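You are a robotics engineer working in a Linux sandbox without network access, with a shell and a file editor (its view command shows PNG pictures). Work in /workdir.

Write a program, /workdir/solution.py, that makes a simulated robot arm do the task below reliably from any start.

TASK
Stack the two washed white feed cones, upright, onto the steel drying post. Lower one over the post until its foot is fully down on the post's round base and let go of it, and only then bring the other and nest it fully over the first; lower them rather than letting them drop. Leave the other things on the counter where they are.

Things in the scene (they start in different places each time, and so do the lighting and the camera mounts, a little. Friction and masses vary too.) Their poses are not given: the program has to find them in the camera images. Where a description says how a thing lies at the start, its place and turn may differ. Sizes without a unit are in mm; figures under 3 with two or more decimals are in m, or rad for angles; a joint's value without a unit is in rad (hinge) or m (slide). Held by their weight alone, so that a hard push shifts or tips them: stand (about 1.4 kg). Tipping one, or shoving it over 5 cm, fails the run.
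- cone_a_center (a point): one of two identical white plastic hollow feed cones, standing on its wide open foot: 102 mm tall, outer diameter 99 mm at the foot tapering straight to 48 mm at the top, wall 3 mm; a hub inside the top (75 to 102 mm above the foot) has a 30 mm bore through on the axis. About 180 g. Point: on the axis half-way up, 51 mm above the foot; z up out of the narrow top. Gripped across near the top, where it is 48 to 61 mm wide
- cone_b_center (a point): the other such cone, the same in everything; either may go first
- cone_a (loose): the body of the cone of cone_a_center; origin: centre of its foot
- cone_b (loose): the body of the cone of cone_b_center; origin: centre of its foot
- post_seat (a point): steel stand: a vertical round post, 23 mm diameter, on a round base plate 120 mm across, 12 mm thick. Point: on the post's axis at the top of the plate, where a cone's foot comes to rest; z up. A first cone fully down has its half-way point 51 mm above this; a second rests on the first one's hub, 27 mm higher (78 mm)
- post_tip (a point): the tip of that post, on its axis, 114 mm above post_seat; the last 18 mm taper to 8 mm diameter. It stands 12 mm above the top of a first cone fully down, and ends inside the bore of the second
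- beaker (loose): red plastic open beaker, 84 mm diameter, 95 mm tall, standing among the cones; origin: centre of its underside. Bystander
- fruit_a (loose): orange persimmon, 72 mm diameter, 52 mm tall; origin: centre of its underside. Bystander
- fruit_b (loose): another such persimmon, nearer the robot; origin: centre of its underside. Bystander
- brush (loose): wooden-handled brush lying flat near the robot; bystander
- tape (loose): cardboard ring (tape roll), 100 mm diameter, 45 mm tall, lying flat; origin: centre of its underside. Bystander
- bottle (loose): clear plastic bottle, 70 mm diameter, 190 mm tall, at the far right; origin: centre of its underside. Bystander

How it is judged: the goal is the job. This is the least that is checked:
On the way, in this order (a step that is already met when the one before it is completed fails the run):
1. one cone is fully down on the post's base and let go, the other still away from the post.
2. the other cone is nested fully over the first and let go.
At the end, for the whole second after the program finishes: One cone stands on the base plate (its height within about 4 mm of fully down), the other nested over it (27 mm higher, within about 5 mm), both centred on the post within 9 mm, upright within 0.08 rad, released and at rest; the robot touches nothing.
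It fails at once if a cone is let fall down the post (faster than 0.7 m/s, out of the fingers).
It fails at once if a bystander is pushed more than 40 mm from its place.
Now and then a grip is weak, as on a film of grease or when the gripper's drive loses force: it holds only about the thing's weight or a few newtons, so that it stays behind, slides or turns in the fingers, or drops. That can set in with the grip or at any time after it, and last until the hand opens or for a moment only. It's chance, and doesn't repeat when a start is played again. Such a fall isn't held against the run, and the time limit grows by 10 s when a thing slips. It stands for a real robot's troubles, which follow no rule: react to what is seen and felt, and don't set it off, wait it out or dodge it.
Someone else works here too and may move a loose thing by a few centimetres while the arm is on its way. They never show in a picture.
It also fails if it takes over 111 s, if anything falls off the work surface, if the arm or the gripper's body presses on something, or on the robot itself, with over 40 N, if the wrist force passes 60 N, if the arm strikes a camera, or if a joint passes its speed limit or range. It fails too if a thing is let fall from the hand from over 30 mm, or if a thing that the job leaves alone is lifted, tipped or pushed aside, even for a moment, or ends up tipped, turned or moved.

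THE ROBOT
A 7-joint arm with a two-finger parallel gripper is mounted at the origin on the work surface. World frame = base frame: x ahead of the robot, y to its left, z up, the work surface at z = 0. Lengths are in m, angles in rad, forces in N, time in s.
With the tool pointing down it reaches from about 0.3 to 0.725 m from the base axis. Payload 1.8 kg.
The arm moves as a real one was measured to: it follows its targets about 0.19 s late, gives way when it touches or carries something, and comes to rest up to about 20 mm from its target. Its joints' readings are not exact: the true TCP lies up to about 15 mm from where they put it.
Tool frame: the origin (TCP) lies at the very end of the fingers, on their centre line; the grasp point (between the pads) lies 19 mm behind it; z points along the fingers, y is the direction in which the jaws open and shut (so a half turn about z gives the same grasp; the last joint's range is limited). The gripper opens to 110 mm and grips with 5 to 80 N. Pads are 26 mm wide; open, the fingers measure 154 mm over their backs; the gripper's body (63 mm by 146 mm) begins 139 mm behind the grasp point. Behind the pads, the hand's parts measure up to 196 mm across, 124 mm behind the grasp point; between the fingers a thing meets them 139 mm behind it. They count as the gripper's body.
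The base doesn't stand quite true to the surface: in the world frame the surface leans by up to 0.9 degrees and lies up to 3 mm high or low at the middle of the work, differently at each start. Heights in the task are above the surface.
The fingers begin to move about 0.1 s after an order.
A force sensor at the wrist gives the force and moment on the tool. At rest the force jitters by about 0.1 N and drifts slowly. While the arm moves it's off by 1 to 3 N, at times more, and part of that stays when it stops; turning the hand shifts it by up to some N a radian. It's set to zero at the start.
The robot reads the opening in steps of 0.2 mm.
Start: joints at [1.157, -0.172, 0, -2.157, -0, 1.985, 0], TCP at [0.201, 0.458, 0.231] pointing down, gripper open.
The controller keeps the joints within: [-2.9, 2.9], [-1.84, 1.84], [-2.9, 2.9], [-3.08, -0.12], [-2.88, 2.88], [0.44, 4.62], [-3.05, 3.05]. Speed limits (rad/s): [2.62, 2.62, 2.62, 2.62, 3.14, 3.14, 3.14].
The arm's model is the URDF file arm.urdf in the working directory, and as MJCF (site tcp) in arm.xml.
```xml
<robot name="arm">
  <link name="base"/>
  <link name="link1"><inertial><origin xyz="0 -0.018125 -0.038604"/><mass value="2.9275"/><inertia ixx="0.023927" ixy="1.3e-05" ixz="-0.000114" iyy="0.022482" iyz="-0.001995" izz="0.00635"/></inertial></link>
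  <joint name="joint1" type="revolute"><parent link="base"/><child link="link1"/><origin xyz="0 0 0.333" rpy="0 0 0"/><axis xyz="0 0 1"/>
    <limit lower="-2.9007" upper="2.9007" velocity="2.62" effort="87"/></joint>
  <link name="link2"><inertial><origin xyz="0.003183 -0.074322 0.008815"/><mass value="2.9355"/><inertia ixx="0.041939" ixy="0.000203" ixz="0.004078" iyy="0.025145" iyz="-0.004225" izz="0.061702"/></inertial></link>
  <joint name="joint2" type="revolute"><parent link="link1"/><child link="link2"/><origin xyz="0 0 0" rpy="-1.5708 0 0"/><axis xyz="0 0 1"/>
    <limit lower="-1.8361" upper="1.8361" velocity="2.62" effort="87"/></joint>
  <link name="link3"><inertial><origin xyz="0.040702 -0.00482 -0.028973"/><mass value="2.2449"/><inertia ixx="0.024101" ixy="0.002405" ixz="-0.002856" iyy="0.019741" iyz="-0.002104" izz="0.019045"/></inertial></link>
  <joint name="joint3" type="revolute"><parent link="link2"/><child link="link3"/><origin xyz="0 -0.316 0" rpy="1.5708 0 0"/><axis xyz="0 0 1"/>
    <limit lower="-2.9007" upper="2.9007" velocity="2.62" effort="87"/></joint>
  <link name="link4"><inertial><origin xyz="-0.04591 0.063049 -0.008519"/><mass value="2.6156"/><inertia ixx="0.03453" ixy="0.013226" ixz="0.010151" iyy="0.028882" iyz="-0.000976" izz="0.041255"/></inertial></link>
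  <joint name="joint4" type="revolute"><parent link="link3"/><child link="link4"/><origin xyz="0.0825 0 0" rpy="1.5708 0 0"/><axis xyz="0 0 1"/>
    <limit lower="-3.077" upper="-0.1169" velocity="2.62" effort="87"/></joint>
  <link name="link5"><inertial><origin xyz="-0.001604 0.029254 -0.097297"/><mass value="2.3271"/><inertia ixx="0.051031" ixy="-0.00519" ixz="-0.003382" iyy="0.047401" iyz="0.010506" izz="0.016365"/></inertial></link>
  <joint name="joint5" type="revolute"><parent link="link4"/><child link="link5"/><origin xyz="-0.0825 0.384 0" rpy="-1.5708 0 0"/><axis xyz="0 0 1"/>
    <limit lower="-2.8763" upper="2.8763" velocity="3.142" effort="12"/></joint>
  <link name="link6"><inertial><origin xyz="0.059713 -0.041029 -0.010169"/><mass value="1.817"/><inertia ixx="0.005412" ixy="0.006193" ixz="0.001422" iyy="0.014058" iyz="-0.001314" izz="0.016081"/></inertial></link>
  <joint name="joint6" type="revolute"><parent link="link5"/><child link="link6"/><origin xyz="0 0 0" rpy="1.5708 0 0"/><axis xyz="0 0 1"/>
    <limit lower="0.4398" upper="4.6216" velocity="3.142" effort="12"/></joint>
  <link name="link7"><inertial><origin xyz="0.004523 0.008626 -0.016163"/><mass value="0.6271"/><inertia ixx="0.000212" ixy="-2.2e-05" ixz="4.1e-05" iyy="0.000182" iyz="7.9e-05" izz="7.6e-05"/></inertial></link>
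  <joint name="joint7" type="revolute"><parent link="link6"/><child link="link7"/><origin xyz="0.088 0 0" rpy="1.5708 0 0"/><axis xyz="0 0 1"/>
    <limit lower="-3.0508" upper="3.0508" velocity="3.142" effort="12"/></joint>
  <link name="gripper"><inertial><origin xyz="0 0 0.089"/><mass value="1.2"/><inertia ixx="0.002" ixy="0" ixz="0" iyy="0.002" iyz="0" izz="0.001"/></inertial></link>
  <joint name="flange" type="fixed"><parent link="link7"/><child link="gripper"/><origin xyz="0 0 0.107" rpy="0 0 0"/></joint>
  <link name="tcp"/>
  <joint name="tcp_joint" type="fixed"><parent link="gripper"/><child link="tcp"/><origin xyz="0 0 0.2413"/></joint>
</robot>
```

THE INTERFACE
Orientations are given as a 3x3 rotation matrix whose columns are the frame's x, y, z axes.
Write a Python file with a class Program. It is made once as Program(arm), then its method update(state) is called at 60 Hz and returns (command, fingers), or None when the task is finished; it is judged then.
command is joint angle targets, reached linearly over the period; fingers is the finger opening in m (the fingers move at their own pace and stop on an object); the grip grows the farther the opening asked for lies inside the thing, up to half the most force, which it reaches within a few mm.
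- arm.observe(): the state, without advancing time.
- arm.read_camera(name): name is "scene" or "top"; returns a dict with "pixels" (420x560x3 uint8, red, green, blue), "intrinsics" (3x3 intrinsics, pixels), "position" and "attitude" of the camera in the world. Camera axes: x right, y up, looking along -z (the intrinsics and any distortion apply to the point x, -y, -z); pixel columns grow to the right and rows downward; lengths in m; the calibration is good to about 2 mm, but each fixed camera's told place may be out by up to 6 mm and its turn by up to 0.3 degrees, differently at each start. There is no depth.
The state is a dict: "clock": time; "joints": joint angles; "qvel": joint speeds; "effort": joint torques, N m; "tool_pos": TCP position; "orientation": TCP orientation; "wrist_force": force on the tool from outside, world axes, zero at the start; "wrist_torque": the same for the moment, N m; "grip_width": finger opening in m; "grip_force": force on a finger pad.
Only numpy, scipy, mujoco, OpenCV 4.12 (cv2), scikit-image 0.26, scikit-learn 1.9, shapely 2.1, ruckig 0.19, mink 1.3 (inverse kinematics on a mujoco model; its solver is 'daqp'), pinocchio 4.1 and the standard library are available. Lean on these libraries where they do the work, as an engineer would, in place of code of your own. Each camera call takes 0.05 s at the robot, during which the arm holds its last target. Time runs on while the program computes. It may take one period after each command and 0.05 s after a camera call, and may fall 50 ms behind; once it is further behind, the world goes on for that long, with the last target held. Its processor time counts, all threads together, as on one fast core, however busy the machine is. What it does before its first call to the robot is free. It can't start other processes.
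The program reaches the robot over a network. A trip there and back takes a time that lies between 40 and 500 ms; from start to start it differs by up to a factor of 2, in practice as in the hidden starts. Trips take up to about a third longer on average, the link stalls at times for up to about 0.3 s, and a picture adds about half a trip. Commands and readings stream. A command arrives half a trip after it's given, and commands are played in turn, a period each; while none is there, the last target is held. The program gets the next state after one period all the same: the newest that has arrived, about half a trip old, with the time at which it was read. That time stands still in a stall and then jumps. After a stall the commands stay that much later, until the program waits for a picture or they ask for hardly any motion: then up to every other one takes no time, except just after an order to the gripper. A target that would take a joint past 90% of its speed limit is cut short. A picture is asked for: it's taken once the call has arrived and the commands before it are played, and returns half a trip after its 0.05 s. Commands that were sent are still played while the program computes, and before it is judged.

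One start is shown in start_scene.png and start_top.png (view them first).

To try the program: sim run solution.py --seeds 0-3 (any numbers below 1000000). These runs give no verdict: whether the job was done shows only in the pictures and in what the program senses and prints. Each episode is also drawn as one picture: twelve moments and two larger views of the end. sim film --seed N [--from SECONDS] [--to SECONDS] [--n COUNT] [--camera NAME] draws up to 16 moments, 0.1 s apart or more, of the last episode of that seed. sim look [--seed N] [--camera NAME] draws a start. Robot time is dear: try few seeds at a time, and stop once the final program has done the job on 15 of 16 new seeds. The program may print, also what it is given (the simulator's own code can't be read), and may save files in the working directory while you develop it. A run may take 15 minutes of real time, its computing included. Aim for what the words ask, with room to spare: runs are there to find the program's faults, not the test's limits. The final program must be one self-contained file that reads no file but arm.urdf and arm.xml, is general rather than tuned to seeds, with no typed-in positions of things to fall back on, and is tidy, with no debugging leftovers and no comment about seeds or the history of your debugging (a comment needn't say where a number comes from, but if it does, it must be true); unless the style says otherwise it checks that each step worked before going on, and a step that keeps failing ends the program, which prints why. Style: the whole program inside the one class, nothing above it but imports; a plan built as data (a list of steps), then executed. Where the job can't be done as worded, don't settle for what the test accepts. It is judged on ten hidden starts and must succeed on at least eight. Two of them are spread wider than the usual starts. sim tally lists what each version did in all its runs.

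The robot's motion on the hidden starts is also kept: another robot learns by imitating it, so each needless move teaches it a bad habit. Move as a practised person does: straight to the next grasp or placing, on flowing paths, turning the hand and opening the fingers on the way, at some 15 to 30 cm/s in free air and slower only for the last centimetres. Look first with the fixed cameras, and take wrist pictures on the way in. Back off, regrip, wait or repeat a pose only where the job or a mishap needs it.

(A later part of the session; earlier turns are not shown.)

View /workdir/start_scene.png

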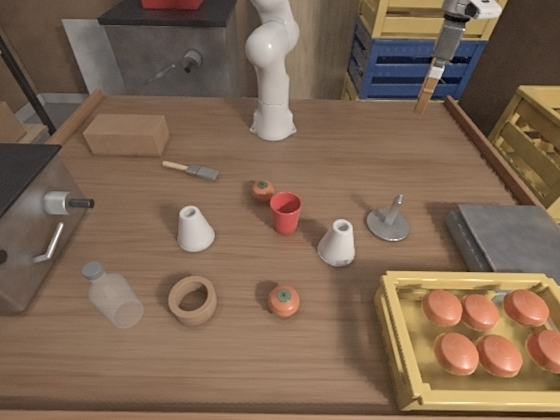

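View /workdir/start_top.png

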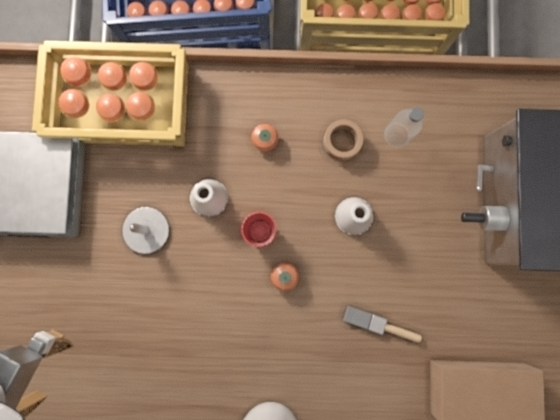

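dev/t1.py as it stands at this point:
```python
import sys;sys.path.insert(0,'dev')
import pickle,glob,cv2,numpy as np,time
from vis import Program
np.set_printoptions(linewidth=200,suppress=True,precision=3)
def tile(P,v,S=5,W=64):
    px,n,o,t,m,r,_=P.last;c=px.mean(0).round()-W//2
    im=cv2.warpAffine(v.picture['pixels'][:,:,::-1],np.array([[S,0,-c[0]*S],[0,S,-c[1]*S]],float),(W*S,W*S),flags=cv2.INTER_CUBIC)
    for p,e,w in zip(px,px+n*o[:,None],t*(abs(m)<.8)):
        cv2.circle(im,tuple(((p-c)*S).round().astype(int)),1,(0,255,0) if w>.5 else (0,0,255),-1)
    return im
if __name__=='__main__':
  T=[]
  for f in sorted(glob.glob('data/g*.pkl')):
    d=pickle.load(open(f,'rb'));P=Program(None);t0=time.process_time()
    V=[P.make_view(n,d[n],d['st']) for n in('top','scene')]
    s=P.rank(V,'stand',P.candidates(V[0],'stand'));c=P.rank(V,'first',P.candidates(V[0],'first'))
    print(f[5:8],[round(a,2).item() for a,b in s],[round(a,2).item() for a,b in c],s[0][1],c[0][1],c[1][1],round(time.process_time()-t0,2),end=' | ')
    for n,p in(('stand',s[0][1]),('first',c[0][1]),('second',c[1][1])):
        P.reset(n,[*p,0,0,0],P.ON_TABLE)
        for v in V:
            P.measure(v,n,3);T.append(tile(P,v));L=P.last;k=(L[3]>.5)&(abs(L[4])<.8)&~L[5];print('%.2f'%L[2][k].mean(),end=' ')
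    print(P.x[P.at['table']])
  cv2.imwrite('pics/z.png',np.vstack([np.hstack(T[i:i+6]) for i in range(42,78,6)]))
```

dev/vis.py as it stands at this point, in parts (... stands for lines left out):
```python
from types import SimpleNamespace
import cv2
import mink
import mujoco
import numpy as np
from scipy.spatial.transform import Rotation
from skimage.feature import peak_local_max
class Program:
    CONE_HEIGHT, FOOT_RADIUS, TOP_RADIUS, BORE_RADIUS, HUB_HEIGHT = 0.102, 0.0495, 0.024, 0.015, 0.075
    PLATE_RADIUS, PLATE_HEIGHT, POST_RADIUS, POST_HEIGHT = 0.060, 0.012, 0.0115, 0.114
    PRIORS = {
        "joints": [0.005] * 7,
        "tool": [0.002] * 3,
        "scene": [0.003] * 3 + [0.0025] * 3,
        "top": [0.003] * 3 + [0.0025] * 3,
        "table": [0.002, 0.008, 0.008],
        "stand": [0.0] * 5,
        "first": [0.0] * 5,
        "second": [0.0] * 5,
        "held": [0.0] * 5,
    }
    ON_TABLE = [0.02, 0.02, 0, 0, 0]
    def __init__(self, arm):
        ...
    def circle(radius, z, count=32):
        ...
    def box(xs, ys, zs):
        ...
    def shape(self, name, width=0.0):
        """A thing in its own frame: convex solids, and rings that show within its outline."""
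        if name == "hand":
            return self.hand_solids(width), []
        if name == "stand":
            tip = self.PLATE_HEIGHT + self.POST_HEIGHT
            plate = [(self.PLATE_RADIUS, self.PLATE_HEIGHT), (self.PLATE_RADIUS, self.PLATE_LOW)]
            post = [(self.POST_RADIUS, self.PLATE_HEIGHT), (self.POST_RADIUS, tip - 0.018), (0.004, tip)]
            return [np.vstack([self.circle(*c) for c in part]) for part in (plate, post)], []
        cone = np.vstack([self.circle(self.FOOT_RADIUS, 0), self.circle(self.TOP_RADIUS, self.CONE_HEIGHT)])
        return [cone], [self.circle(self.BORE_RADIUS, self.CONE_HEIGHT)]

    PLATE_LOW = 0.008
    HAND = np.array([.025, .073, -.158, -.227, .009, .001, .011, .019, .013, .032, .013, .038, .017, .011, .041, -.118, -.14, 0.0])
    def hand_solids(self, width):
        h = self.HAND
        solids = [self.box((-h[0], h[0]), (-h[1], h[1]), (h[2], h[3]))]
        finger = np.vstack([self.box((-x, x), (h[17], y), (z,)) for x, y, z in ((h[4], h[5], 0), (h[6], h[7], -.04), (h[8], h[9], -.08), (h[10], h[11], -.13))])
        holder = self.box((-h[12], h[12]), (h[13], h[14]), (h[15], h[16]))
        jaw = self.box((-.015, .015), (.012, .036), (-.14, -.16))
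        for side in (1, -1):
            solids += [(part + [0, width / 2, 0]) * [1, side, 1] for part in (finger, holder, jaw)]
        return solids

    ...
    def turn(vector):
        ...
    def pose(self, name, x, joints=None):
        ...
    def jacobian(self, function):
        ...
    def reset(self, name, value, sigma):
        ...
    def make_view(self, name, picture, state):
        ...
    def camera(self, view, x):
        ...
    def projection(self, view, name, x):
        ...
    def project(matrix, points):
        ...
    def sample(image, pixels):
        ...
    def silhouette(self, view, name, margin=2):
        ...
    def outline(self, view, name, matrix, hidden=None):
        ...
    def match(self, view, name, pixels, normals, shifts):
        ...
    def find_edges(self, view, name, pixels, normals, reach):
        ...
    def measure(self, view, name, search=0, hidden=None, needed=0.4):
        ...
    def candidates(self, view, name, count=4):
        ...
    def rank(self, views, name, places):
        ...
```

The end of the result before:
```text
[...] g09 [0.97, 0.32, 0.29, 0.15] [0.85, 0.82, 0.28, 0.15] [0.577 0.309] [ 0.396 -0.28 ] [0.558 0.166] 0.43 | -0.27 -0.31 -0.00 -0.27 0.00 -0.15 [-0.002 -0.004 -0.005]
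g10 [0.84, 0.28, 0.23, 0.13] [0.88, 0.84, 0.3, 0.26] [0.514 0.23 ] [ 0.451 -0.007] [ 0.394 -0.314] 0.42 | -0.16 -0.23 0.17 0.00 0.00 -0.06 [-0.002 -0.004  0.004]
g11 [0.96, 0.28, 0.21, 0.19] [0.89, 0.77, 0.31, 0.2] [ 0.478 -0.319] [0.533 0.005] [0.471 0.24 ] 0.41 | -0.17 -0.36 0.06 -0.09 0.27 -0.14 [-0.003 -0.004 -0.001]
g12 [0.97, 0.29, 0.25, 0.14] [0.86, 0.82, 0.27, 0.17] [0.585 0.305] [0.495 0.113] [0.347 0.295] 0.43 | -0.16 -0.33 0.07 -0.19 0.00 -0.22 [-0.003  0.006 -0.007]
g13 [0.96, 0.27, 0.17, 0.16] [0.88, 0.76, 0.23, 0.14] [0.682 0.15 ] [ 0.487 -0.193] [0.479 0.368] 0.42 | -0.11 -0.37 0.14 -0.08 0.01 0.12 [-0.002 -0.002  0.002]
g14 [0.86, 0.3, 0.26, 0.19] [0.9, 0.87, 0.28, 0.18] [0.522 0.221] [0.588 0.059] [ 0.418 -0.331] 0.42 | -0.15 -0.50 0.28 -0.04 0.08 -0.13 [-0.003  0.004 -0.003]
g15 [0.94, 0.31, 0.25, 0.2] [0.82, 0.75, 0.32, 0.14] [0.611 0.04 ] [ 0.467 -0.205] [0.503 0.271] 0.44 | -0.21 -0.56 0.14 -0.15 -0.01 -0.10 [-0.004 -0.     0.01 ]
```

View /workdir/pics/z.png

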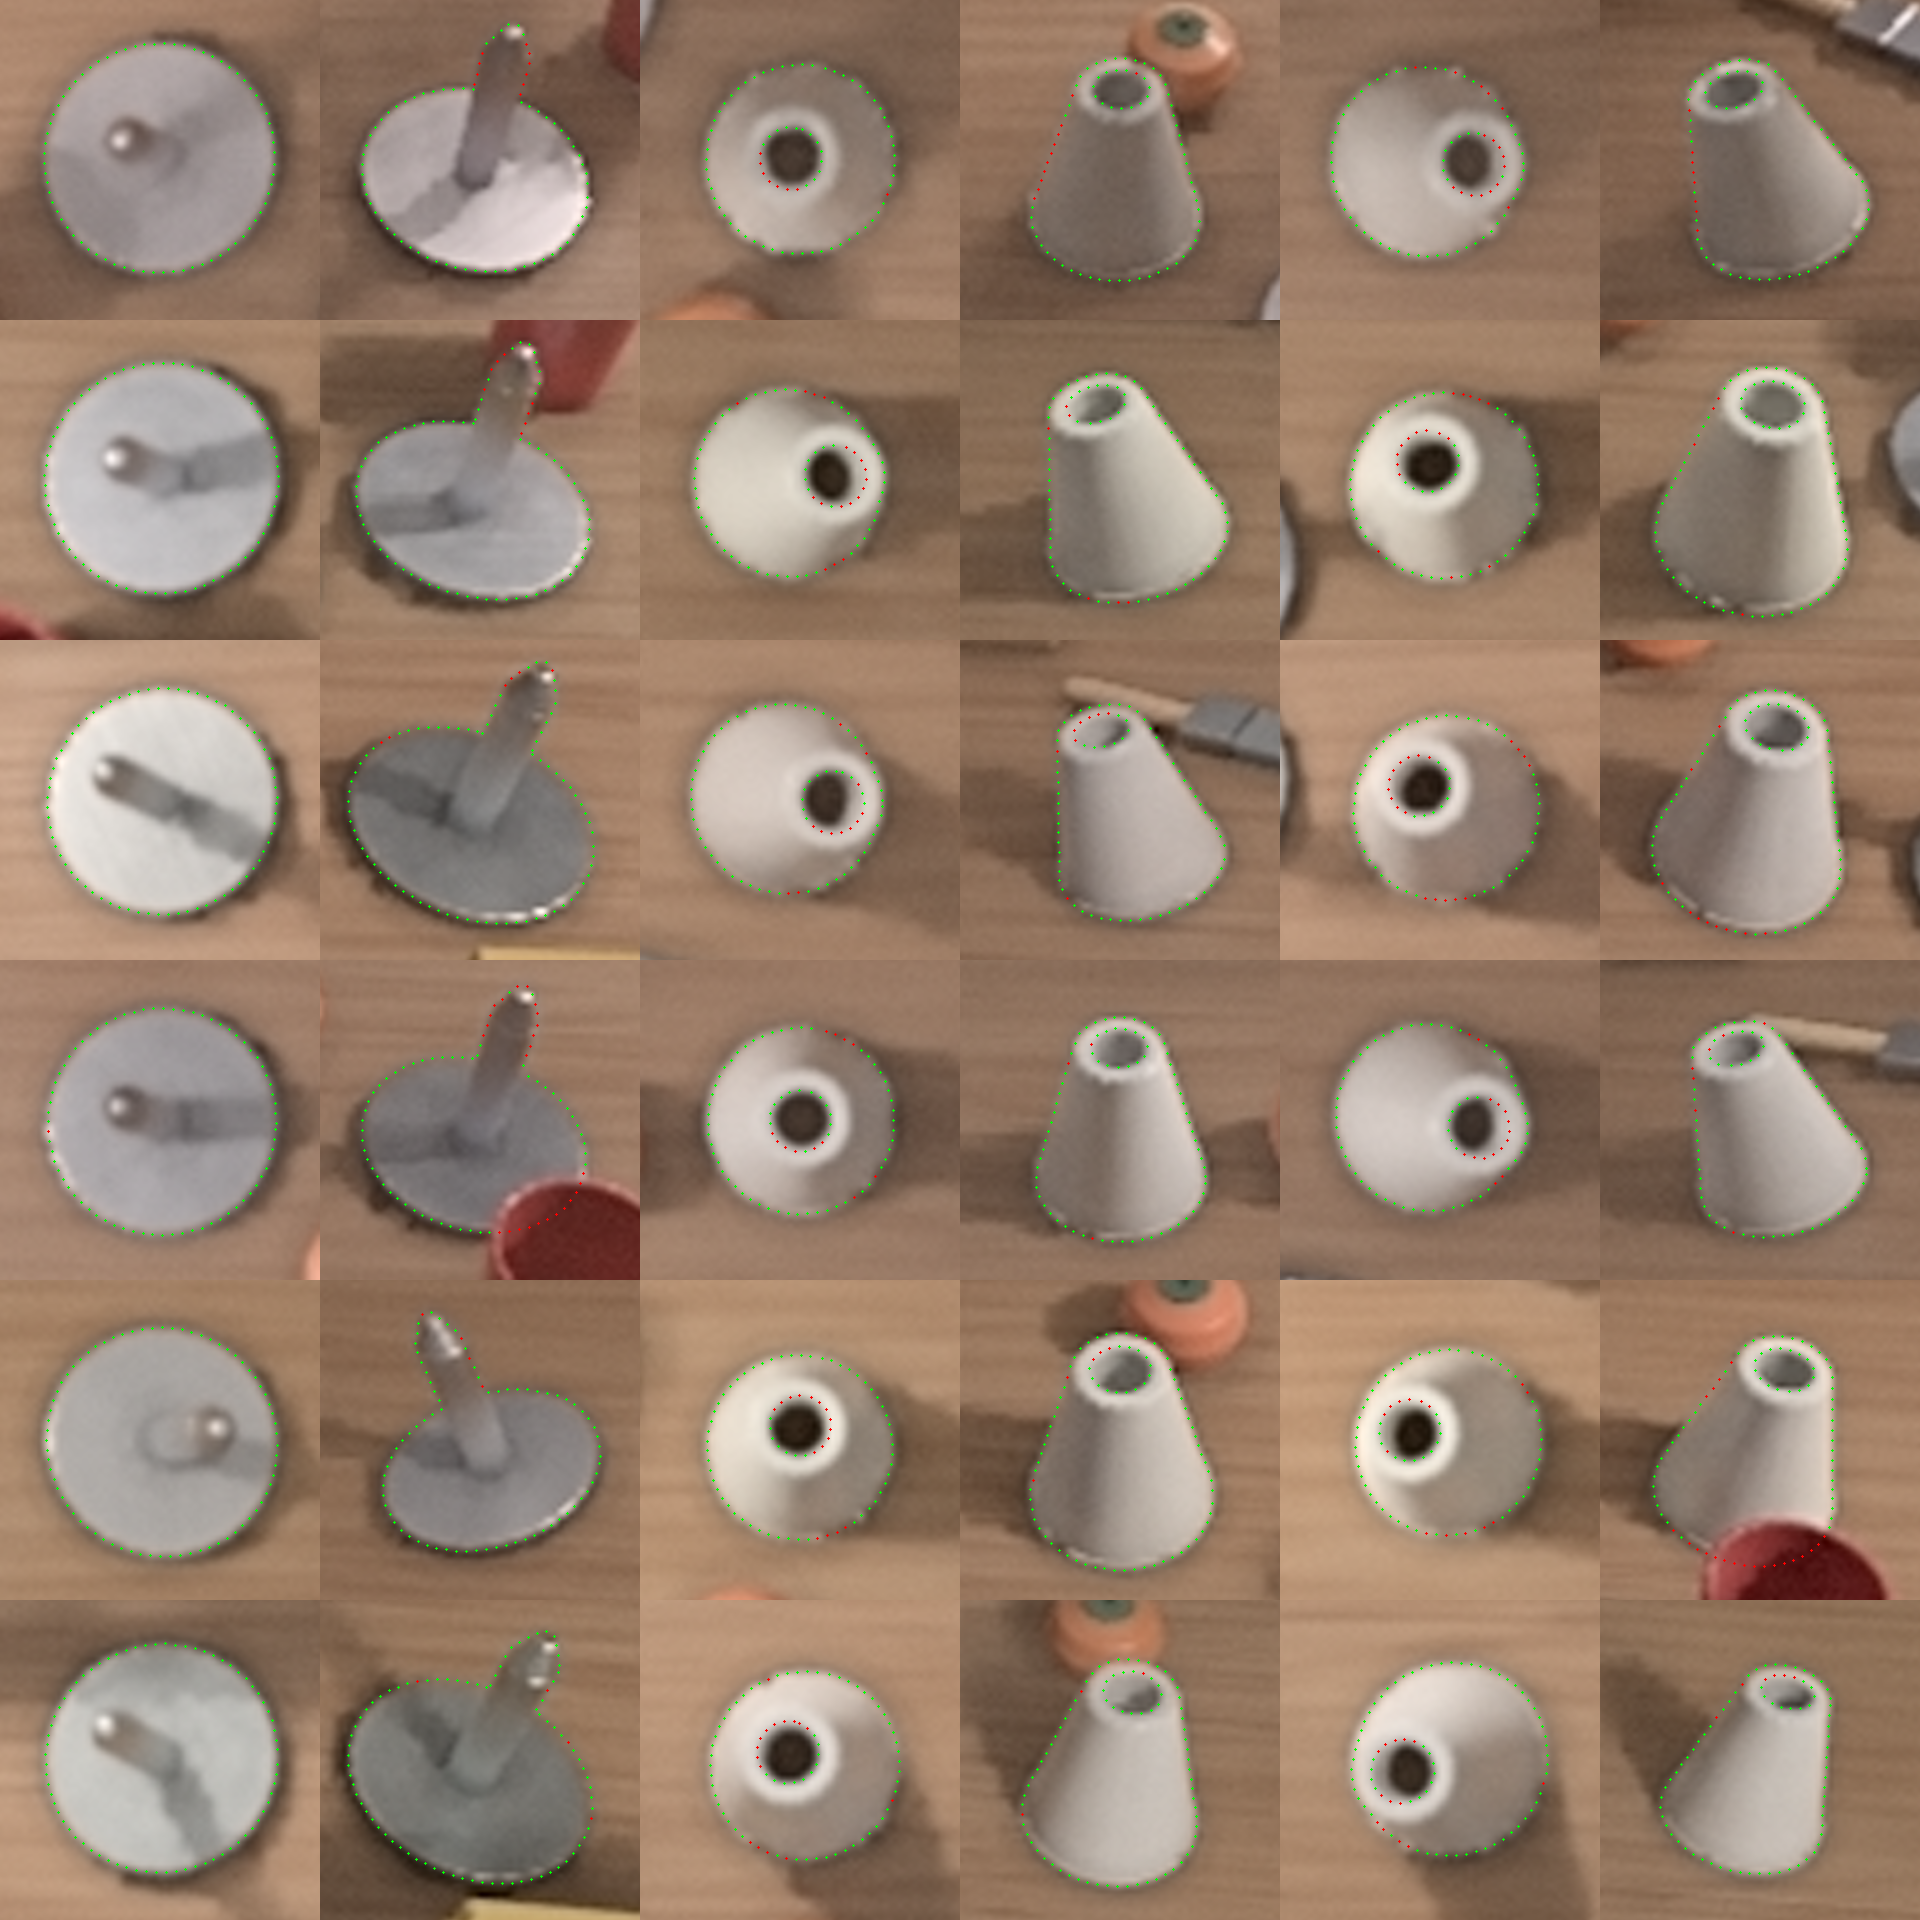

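```bash
cd /workdir; cat > dev/t2.py <<'E'
import sys;sys.path.insert(0,'dev')
import pickle,glob,cv2,numpy as np,time
from vis import Program
from t1 import tile
D=[]
for f in sorted(glob.glob('data/g*.pkl')):
    d=pickle.load(open(f,'rb'));P=Program(None)
    V=[P.make_view(n,d[n],d['st']) for n in('top','scene')]
    s=P.rank(V,'stand',P.candidates(V[0],'stand'));c=P.rank(V,'first',P.candidates(V[0],'first'));D.append((V,s[0][1],c[0][1],c[1][1]))
class NR(Program):
    def shape(s,n,w=0): return super().shape(n,w)[0],[]
def z(C,name,V,p,low=.008):
    P=C(None);P.PLATE_LOW=low;P.reset('table',0,[.02,0,0]);P.reset('scene',0,[0]*6);P.reset('top',0,[0]*6);P.reset(name,[*p,0,0,0],P.ON_TABLE)
    su=[P.measure(v,name,3) for v in V]
    return P.x[P.at['table']][0]*1000,su[1]
for lab,C,n,k,low in(('ring',Program,'first',2,0),('noring',NR,'first',2,0),('noring',NR,'first',3,0),('s0',NR,'stand',1,0),('s4',NR,'stand',1,.004),('s8',NR,'stand',1,.008),('s12',NR,'stand',1,.0115)):
    a=np.array([z(C,n,d[0],d[k],low) for d in D]);print(lab,a.mean(0),a[:,0].round(1))
E
OMP_NUM_THREADS=1 python dev/t2.py
cat > dev/t3.py <<'E'
import sys;sys.path.insert(0,'dev')
import pickle,glob,cv2,numpy as np,time
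from vis import Program
from t1 import tile
log,pics=pickle.load(open('data/probe.pkl','rb'))
P=Program(None);T=[]
for st,a,c in pics[1:]+pics[:1]:
    v=P.make_view('scene',c,st);t=time.process_time()
    Q=Program(None);s=Q.measure(v,'hand',12);P.measure(v,'hand',12)
    f=lambda P:(P.pose('hand',P.x,v.joints)[1]-st['tool_pos'])*1000
    print(round(s,2),f(Q),f(P),time.process_time()-t);T.append(tile(Q,v,4,160))
cv2.imwrite('pics/z.png',np.vstack([np.hstack(T[i:i+3]) for i in range(0,9,3)]))
E
OMP_NUM_THREADS=1 python dev/t3.py
```

View /workdir/pics/z.png

```text
ring [-4.424  0.764] [-13.5 -18.3   5.4  -5.7 -19.5  -5.9   1.9  -1.7  -6.4   6.7  -1.2  -7.   -4.    6.2  -0.9  -6.8]
noring [1.005 0.867] [15.2 -3.4  7.7 -4.6  6.7 -4.9  2.8 -0.4 -5.3  9.4  0.5 -5.8 -3.6  7.3  0.3 -5.8]
noring [2.689 0.765] [18.7 10.5  5.1  0.1  4.5  3.8  4.7 -2.1 -6.  12.8 -1.9 -7.7 -8.   9.1 -1.1  0.6]
s0 [-0.494  0.587] [ 14.1 -19.    8.3   0.5   0.2   5.7 -15.   -1.2  -8.5  10.    2.2  -6.3   0.9   8.8  -3.7  -4.7]
s4 [0.83  0.655] [ 14.9 -17.5  12.7   2.8   0.9   6.5 -11.6   1.   -6.3   7.9   6.2  -4.7  -0.9   7.   -3.4  -2.2]
s8 [1.658 0.763] [ 14.  -14.3  10.3   1.5   1.5   6.    8.3  -0.6  -7.4   9.    4.1  -5.1  -3.7   9.   -2.7  -3.5]
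s12 [0.787 0.804] [ 16.1 -10.3   8.3  -0.    0.2   4.3   7.   -2.3  -9.    9.3   2.2  -6.8  -5.4   7.5  -3.5  -5. ]
0.65 [ 3.632 -0.363  5.891] [ 3.632 -0.363  5.891] 0.17460129899999988
0.59 [-5.063 -1.583 -2.958] [ 3.346 -0.809  5.399] 0.14705205500000007
0.6 [2.038 4.602 4.056] [0.535 4.854 5.662] 0.14176919300000002
0.67 [-2.735  3.033 -1.647] [0.52  4.854 5.665] 0.076896364
0.68 [6.482 1.741 6.514] [-0.4    2.673  1.359] 0.09543889299999986
0.52 [-2.838  4.364 -1.776] [1.167 2.104 1.912] 0.15623238900000014
0.63 [-0.492  5.709 -0.751] [-2.337  1.66   0.756] 0.13407133999999976
0.62 [0.093 1.316 1.448] [-2.805  0.692  1.737] 0.1496044460000001
0.66 [-0.9   -1.786  1.217] [-3.068 -2.613  0.188] 0.10730687800000016
```

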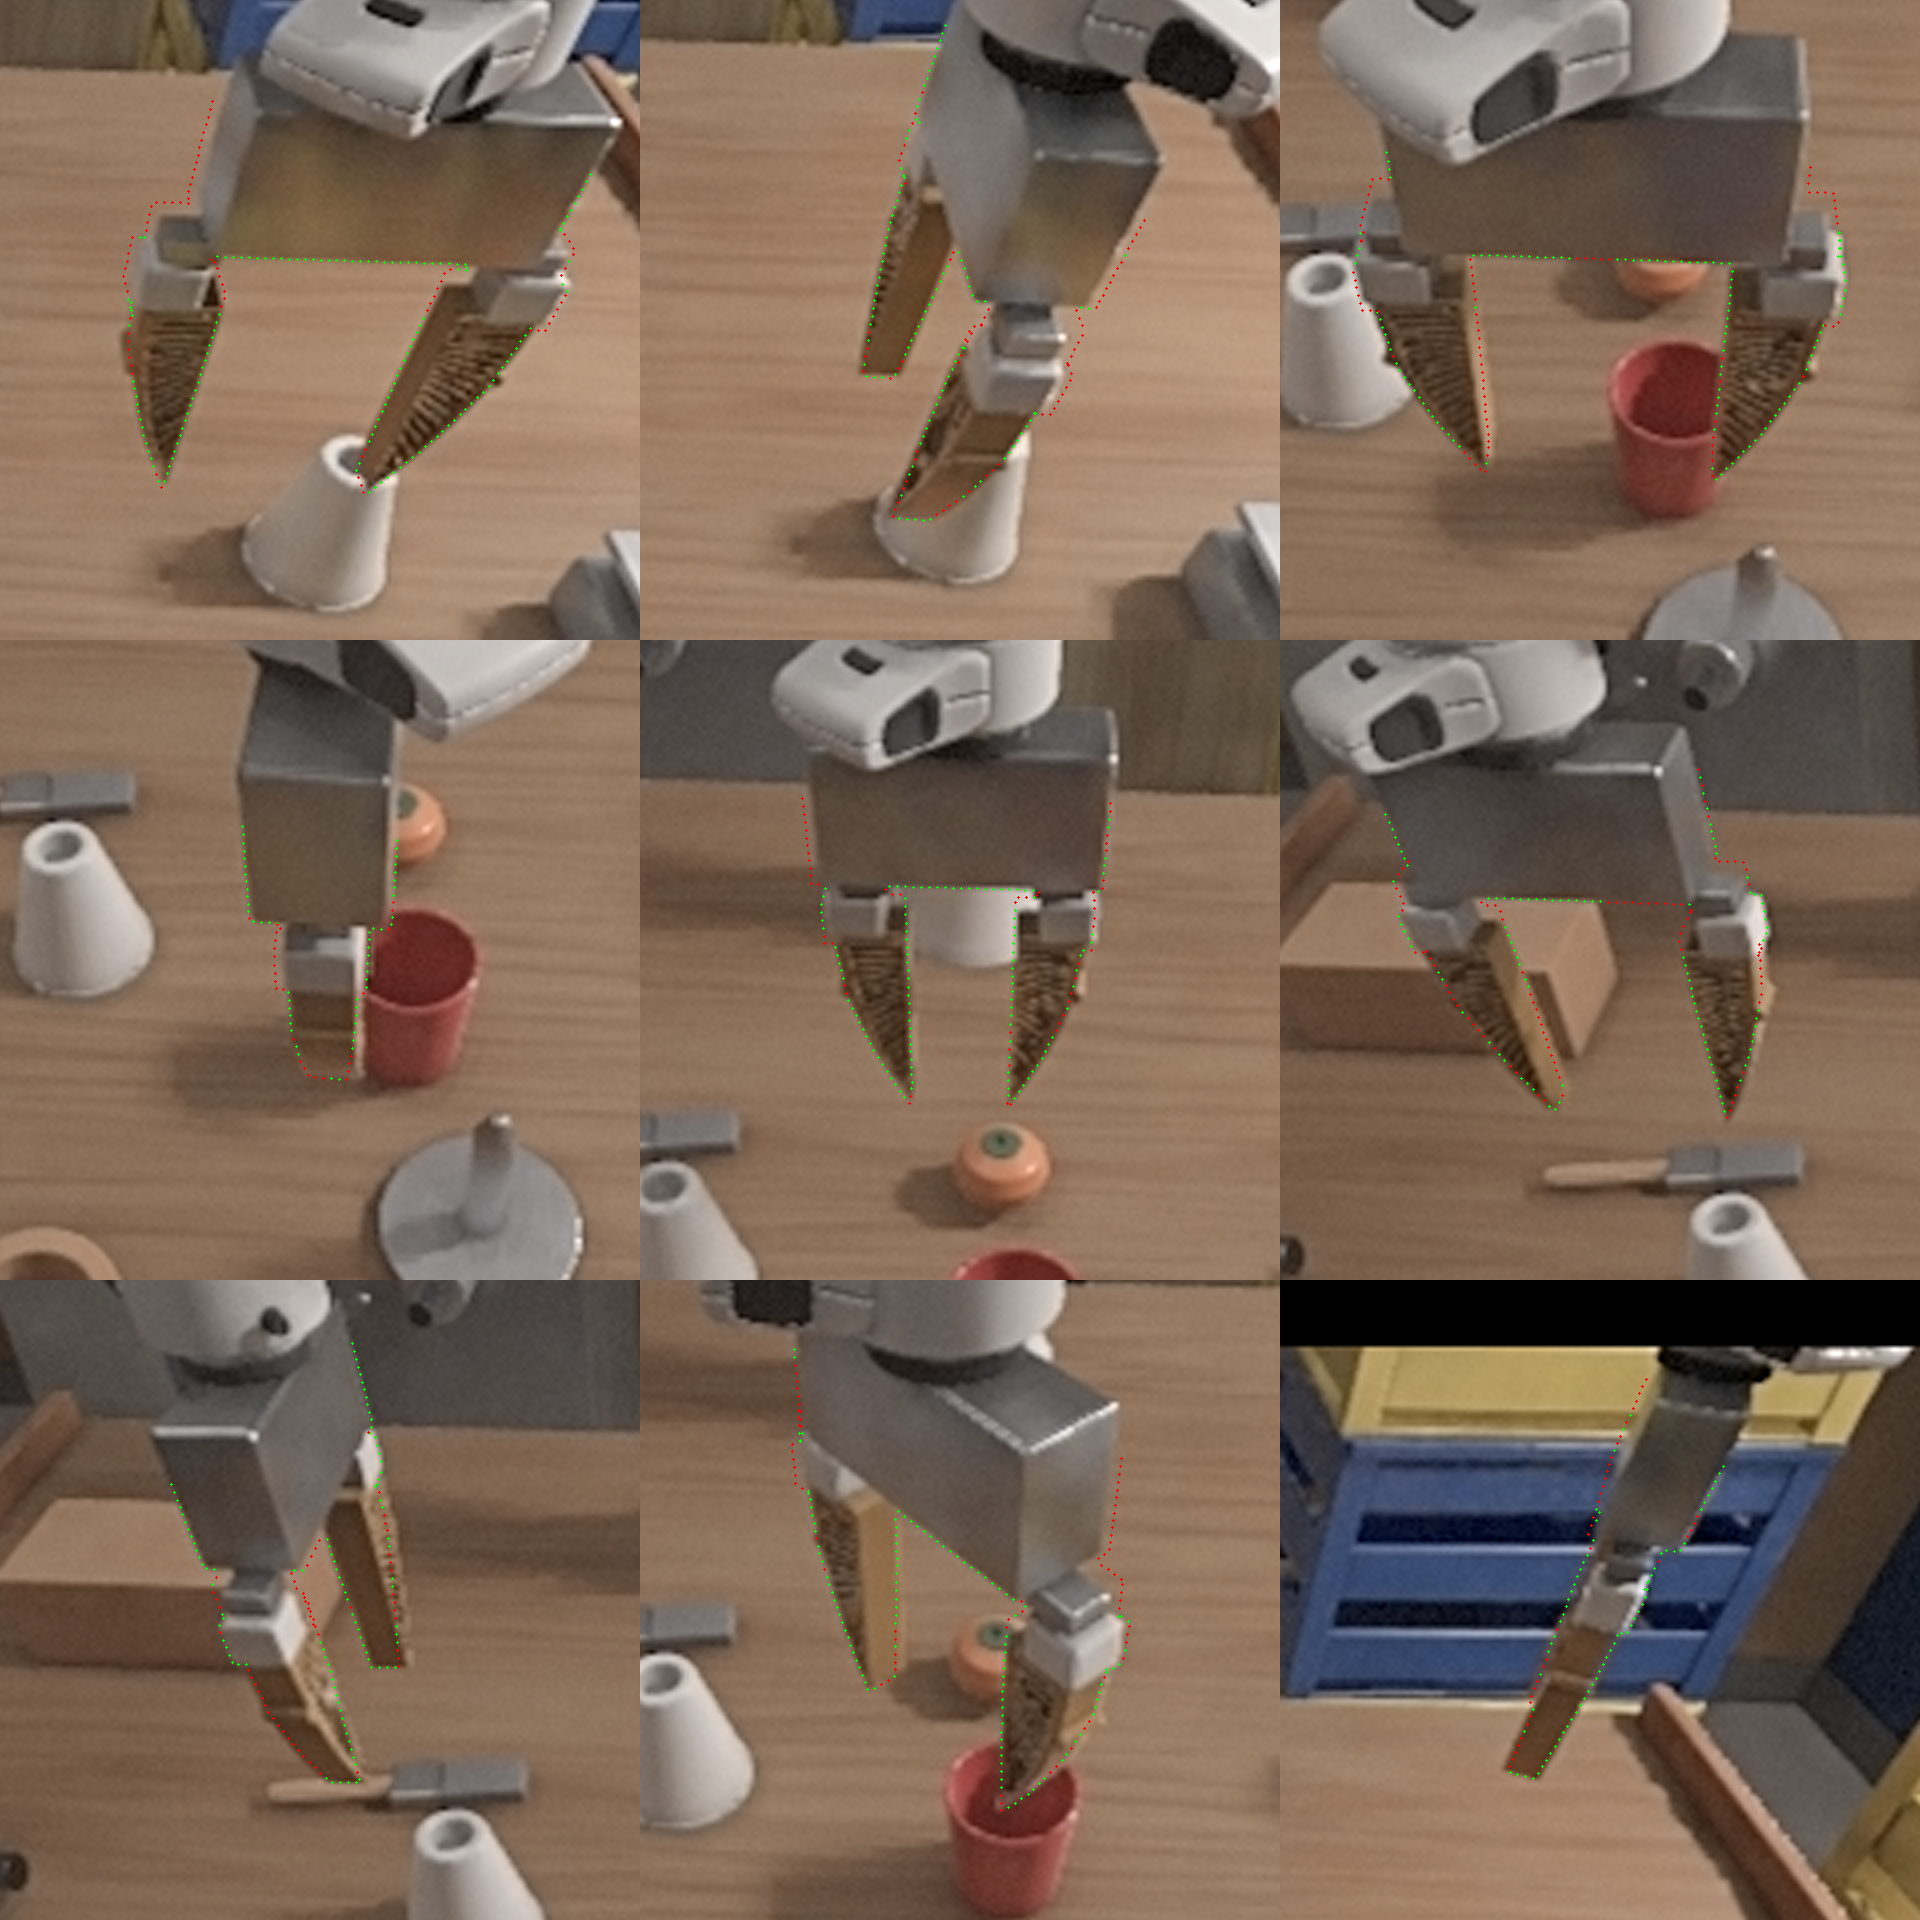

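```bash
cd /workdir; python - <<'E'
s=open('dev/vis.py').read()
s=s.replace("return [cone], [self.circle(self.BORE_RADIUS, self.CONE_HEIGHT)]","return [cone], []").replace("PLATE_LOW = 0.008","PLATE_LOW = 0.010")
s=s.replace("-.118, -.14, 0.0])","-.118, -.14, 0.0, .012, .036, -.15, -.13])").replace("self.box((-.015, .015), (.012, .036), (-.14, -.16))","self.box((-h[18], h[18]), (.012, h[19]), (-.135, h[20]))").replace("h[11], -.13)","h[11], h[21])")
open('dev/vis.py','w').write(s)
E
cat > dev/cal.py <<'E'
import sys;sys.path.insert(0,'dev')
import pickle,glob,cv2,numpy as np,time,shapely
from scipy.optimize import least_squares
from vis import Program
from t1 import tile
log,pics=pickle.load(open('data/probe.pkl','rb'))
P=Program(None);V=[P.make_view('scene',c,st) for st,a,c in pics[1:]+pics[:1]]
for v in V:P.measure(v,'hand',12)
H0=P.HAND.copy();P.cov=Program(None).cov;sg=np.sqrt(np.diag(P.cov))[:16]
for it,reach in enumerate((3,3,2.5,2,2,1.5)):
    ed=[]
    for v in V:
        M=P.projection(v,'hand',P.x);p,n,_=P.outline(v,'hand',M);px=P.project(M,p);o,t=P.find_edges(v,'hand',px,n,reach);ed.append((px+n*o[:,None])[t>.5])
    def res(z):
        P.x[:16]=z[:16];P.HAND=z[16:];r=[]
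        for v,e in zip(V,ed):
            M=P.projection(v,'hand',P.x);U=shapely.union_all([shapely.MultiPoint(P.project(M,s)).convex_hull for s in P.shape('hand',v.width)[0]])
            r.append(shapely.distance(shapely.points(e),U.boundary)*np.where(shapely.contains_xy(U,*e.T),-1,1))
        return np.r_[np.concatenate(r),z[:16]/sg*.3,(z[16:]-H0)/.004*.5]
    s=least_squares(res,np.r_[P.x[:16],P.HAND],loss='cauchy',f_scale=.5,x_scale=.003,max_nfev=8);res(s.x);print(np.median(abs(s.fun)),P.HAND*1000,P.x[:16]*1000)
T=[]
for v in V:
    Q=Program(None);Q.HAND=P.HAND;s=Q.measure(v,'hand',12)
    def f(P):
        p=P.pose('hand',P.x,v.joints)[1]-P.pose('hand',0*P.x,v.joints)[1];return p*1000
    print(round(s,2),f(Q),f(P));T.append(tile(Q,v,4,160))
cv2.imwrite('pics/z.png',np.vstack([np.hstack(T[i:i+3]) for i in range(0,9,3)]))
E
OMP_NUM_THREADS=1 python dev/cal.py
```

View /workdir/pics/z.png

```text
0.3097746666136345 [  23.295   71.825 -159.567 -227.      11.897    0.937   11.231   22.007   11.797   35.659   13.036   38.556   15.482   14.874   40.813 -118.636 -142.192    1.593   11.407   34.879 -155.345 -127.419] [ -5.707   3.026   9.113 -14.462  11.081   2.471  12.572  -0.009  -0.468   0.928   0.105   1.115  -2.333  -3.54   -6.409   0.351]
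0.27833853630678296 [  23.239   71.913 -159.919 -227.      11.994    1.961   11.414   21.993   11.471   36.069   12.96    38.73    13.571   13.219   41.023 -119.289 -143.842    1.283   11.575   34.756 -155.832 -122.259] [ -8.049   4.009  11.877 -13.578  12.047   1.803  12.484  -0.094  -0.531   0.747   0.211   1.235  -1.806  -3.717  -7.127   0.223]
0.29160807171728376 [  23.203   71.885 -159.854 -227.      12.366    1.893   11.427   22.063   11.569   36.005   12.989   38.742   13.158   12.957   41.393 -119.46  -144.159    1.363   11.483   34.771 -156.027 -121.991] [-11.484   3.888  15.415 -15.268  12.759   2.985  12.082  -0.047  -0.506   0.976   0.107   1.173  -2.548  -3.391  -6.609   0.207]
0.273841654697669 [  23.269   71.892 -160.155 -227.      12.528    1.965   11.573   22.064   12.1     35.726   12.739   39.11    13.203   13.183   41.848 -119.831 -144.256    1.187   11.528   34.892 -156.124 -122.423] [-12.34    4.686  16.317 -12.792  13.709   0.985  12.797  -0.203  -0.516   0.62    0.46    1.199  -1.463  -3.386  -7.386   0.173]
0.28427347211676546 [  23.27    71.971 -160.084 -227.      12.559    2.005   11.611   22.172   12.172   35.792   12.757   39.208   13.175   13.221   41.97  -119.707 -144.12     1.135   11.583   34.812 -155.992 -122.259] [-13.231   6.549  17.119 -11.846  14.511   1.409  12.241  -0.468  -0.528   0.796   1.081   1.229  -1.953  -3.492  -6.788   0.135]
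0.2738199067219603 [  23.252   72.    -160.206 -227.      12.696    1.986   11.71    22.14    12.324   35.717   12.764   39.263   13.097   13.177   42.097 -119.784 -144.275    1.103   11.624   34.892 -156.002 -122.383] [-14.32    6.511  18.17  -11.871  15.28    1.424  12.032  -0.456  -0.521   0.717   1.051   1.211  -1.727  -3.384  -7.094   0.112]
0.88 [-6.449  1.959 -4.087] [-8.47   3.284 -8.551]
0.94 [-8.213  0.378 -6.351] [-8.471  3.281 -8.552]
0.68 [-5.858  3.606 -5.707] [-5.684  6.696 -9.128]
0.77 [-6.099  3.096 -6.109] [-5.696  6.692 -9.114]
0.82 [-5.479  1.605 -3.314] [-6.824  4.092 -7.293]
0.68 [-7.317  3.948 -6.249] [-3.35   7.347 -7.76 ]
0.76 [-7.021  0.871 -5.218] [-3.35   7.347 -7.76 ]
0.81 [-5.629  2.274 -4.834] [-6.202  6.234 -8.484]
0.77 [-4.925 -3.886 -3.644] [-7.912 -3.152 -7.898]
```

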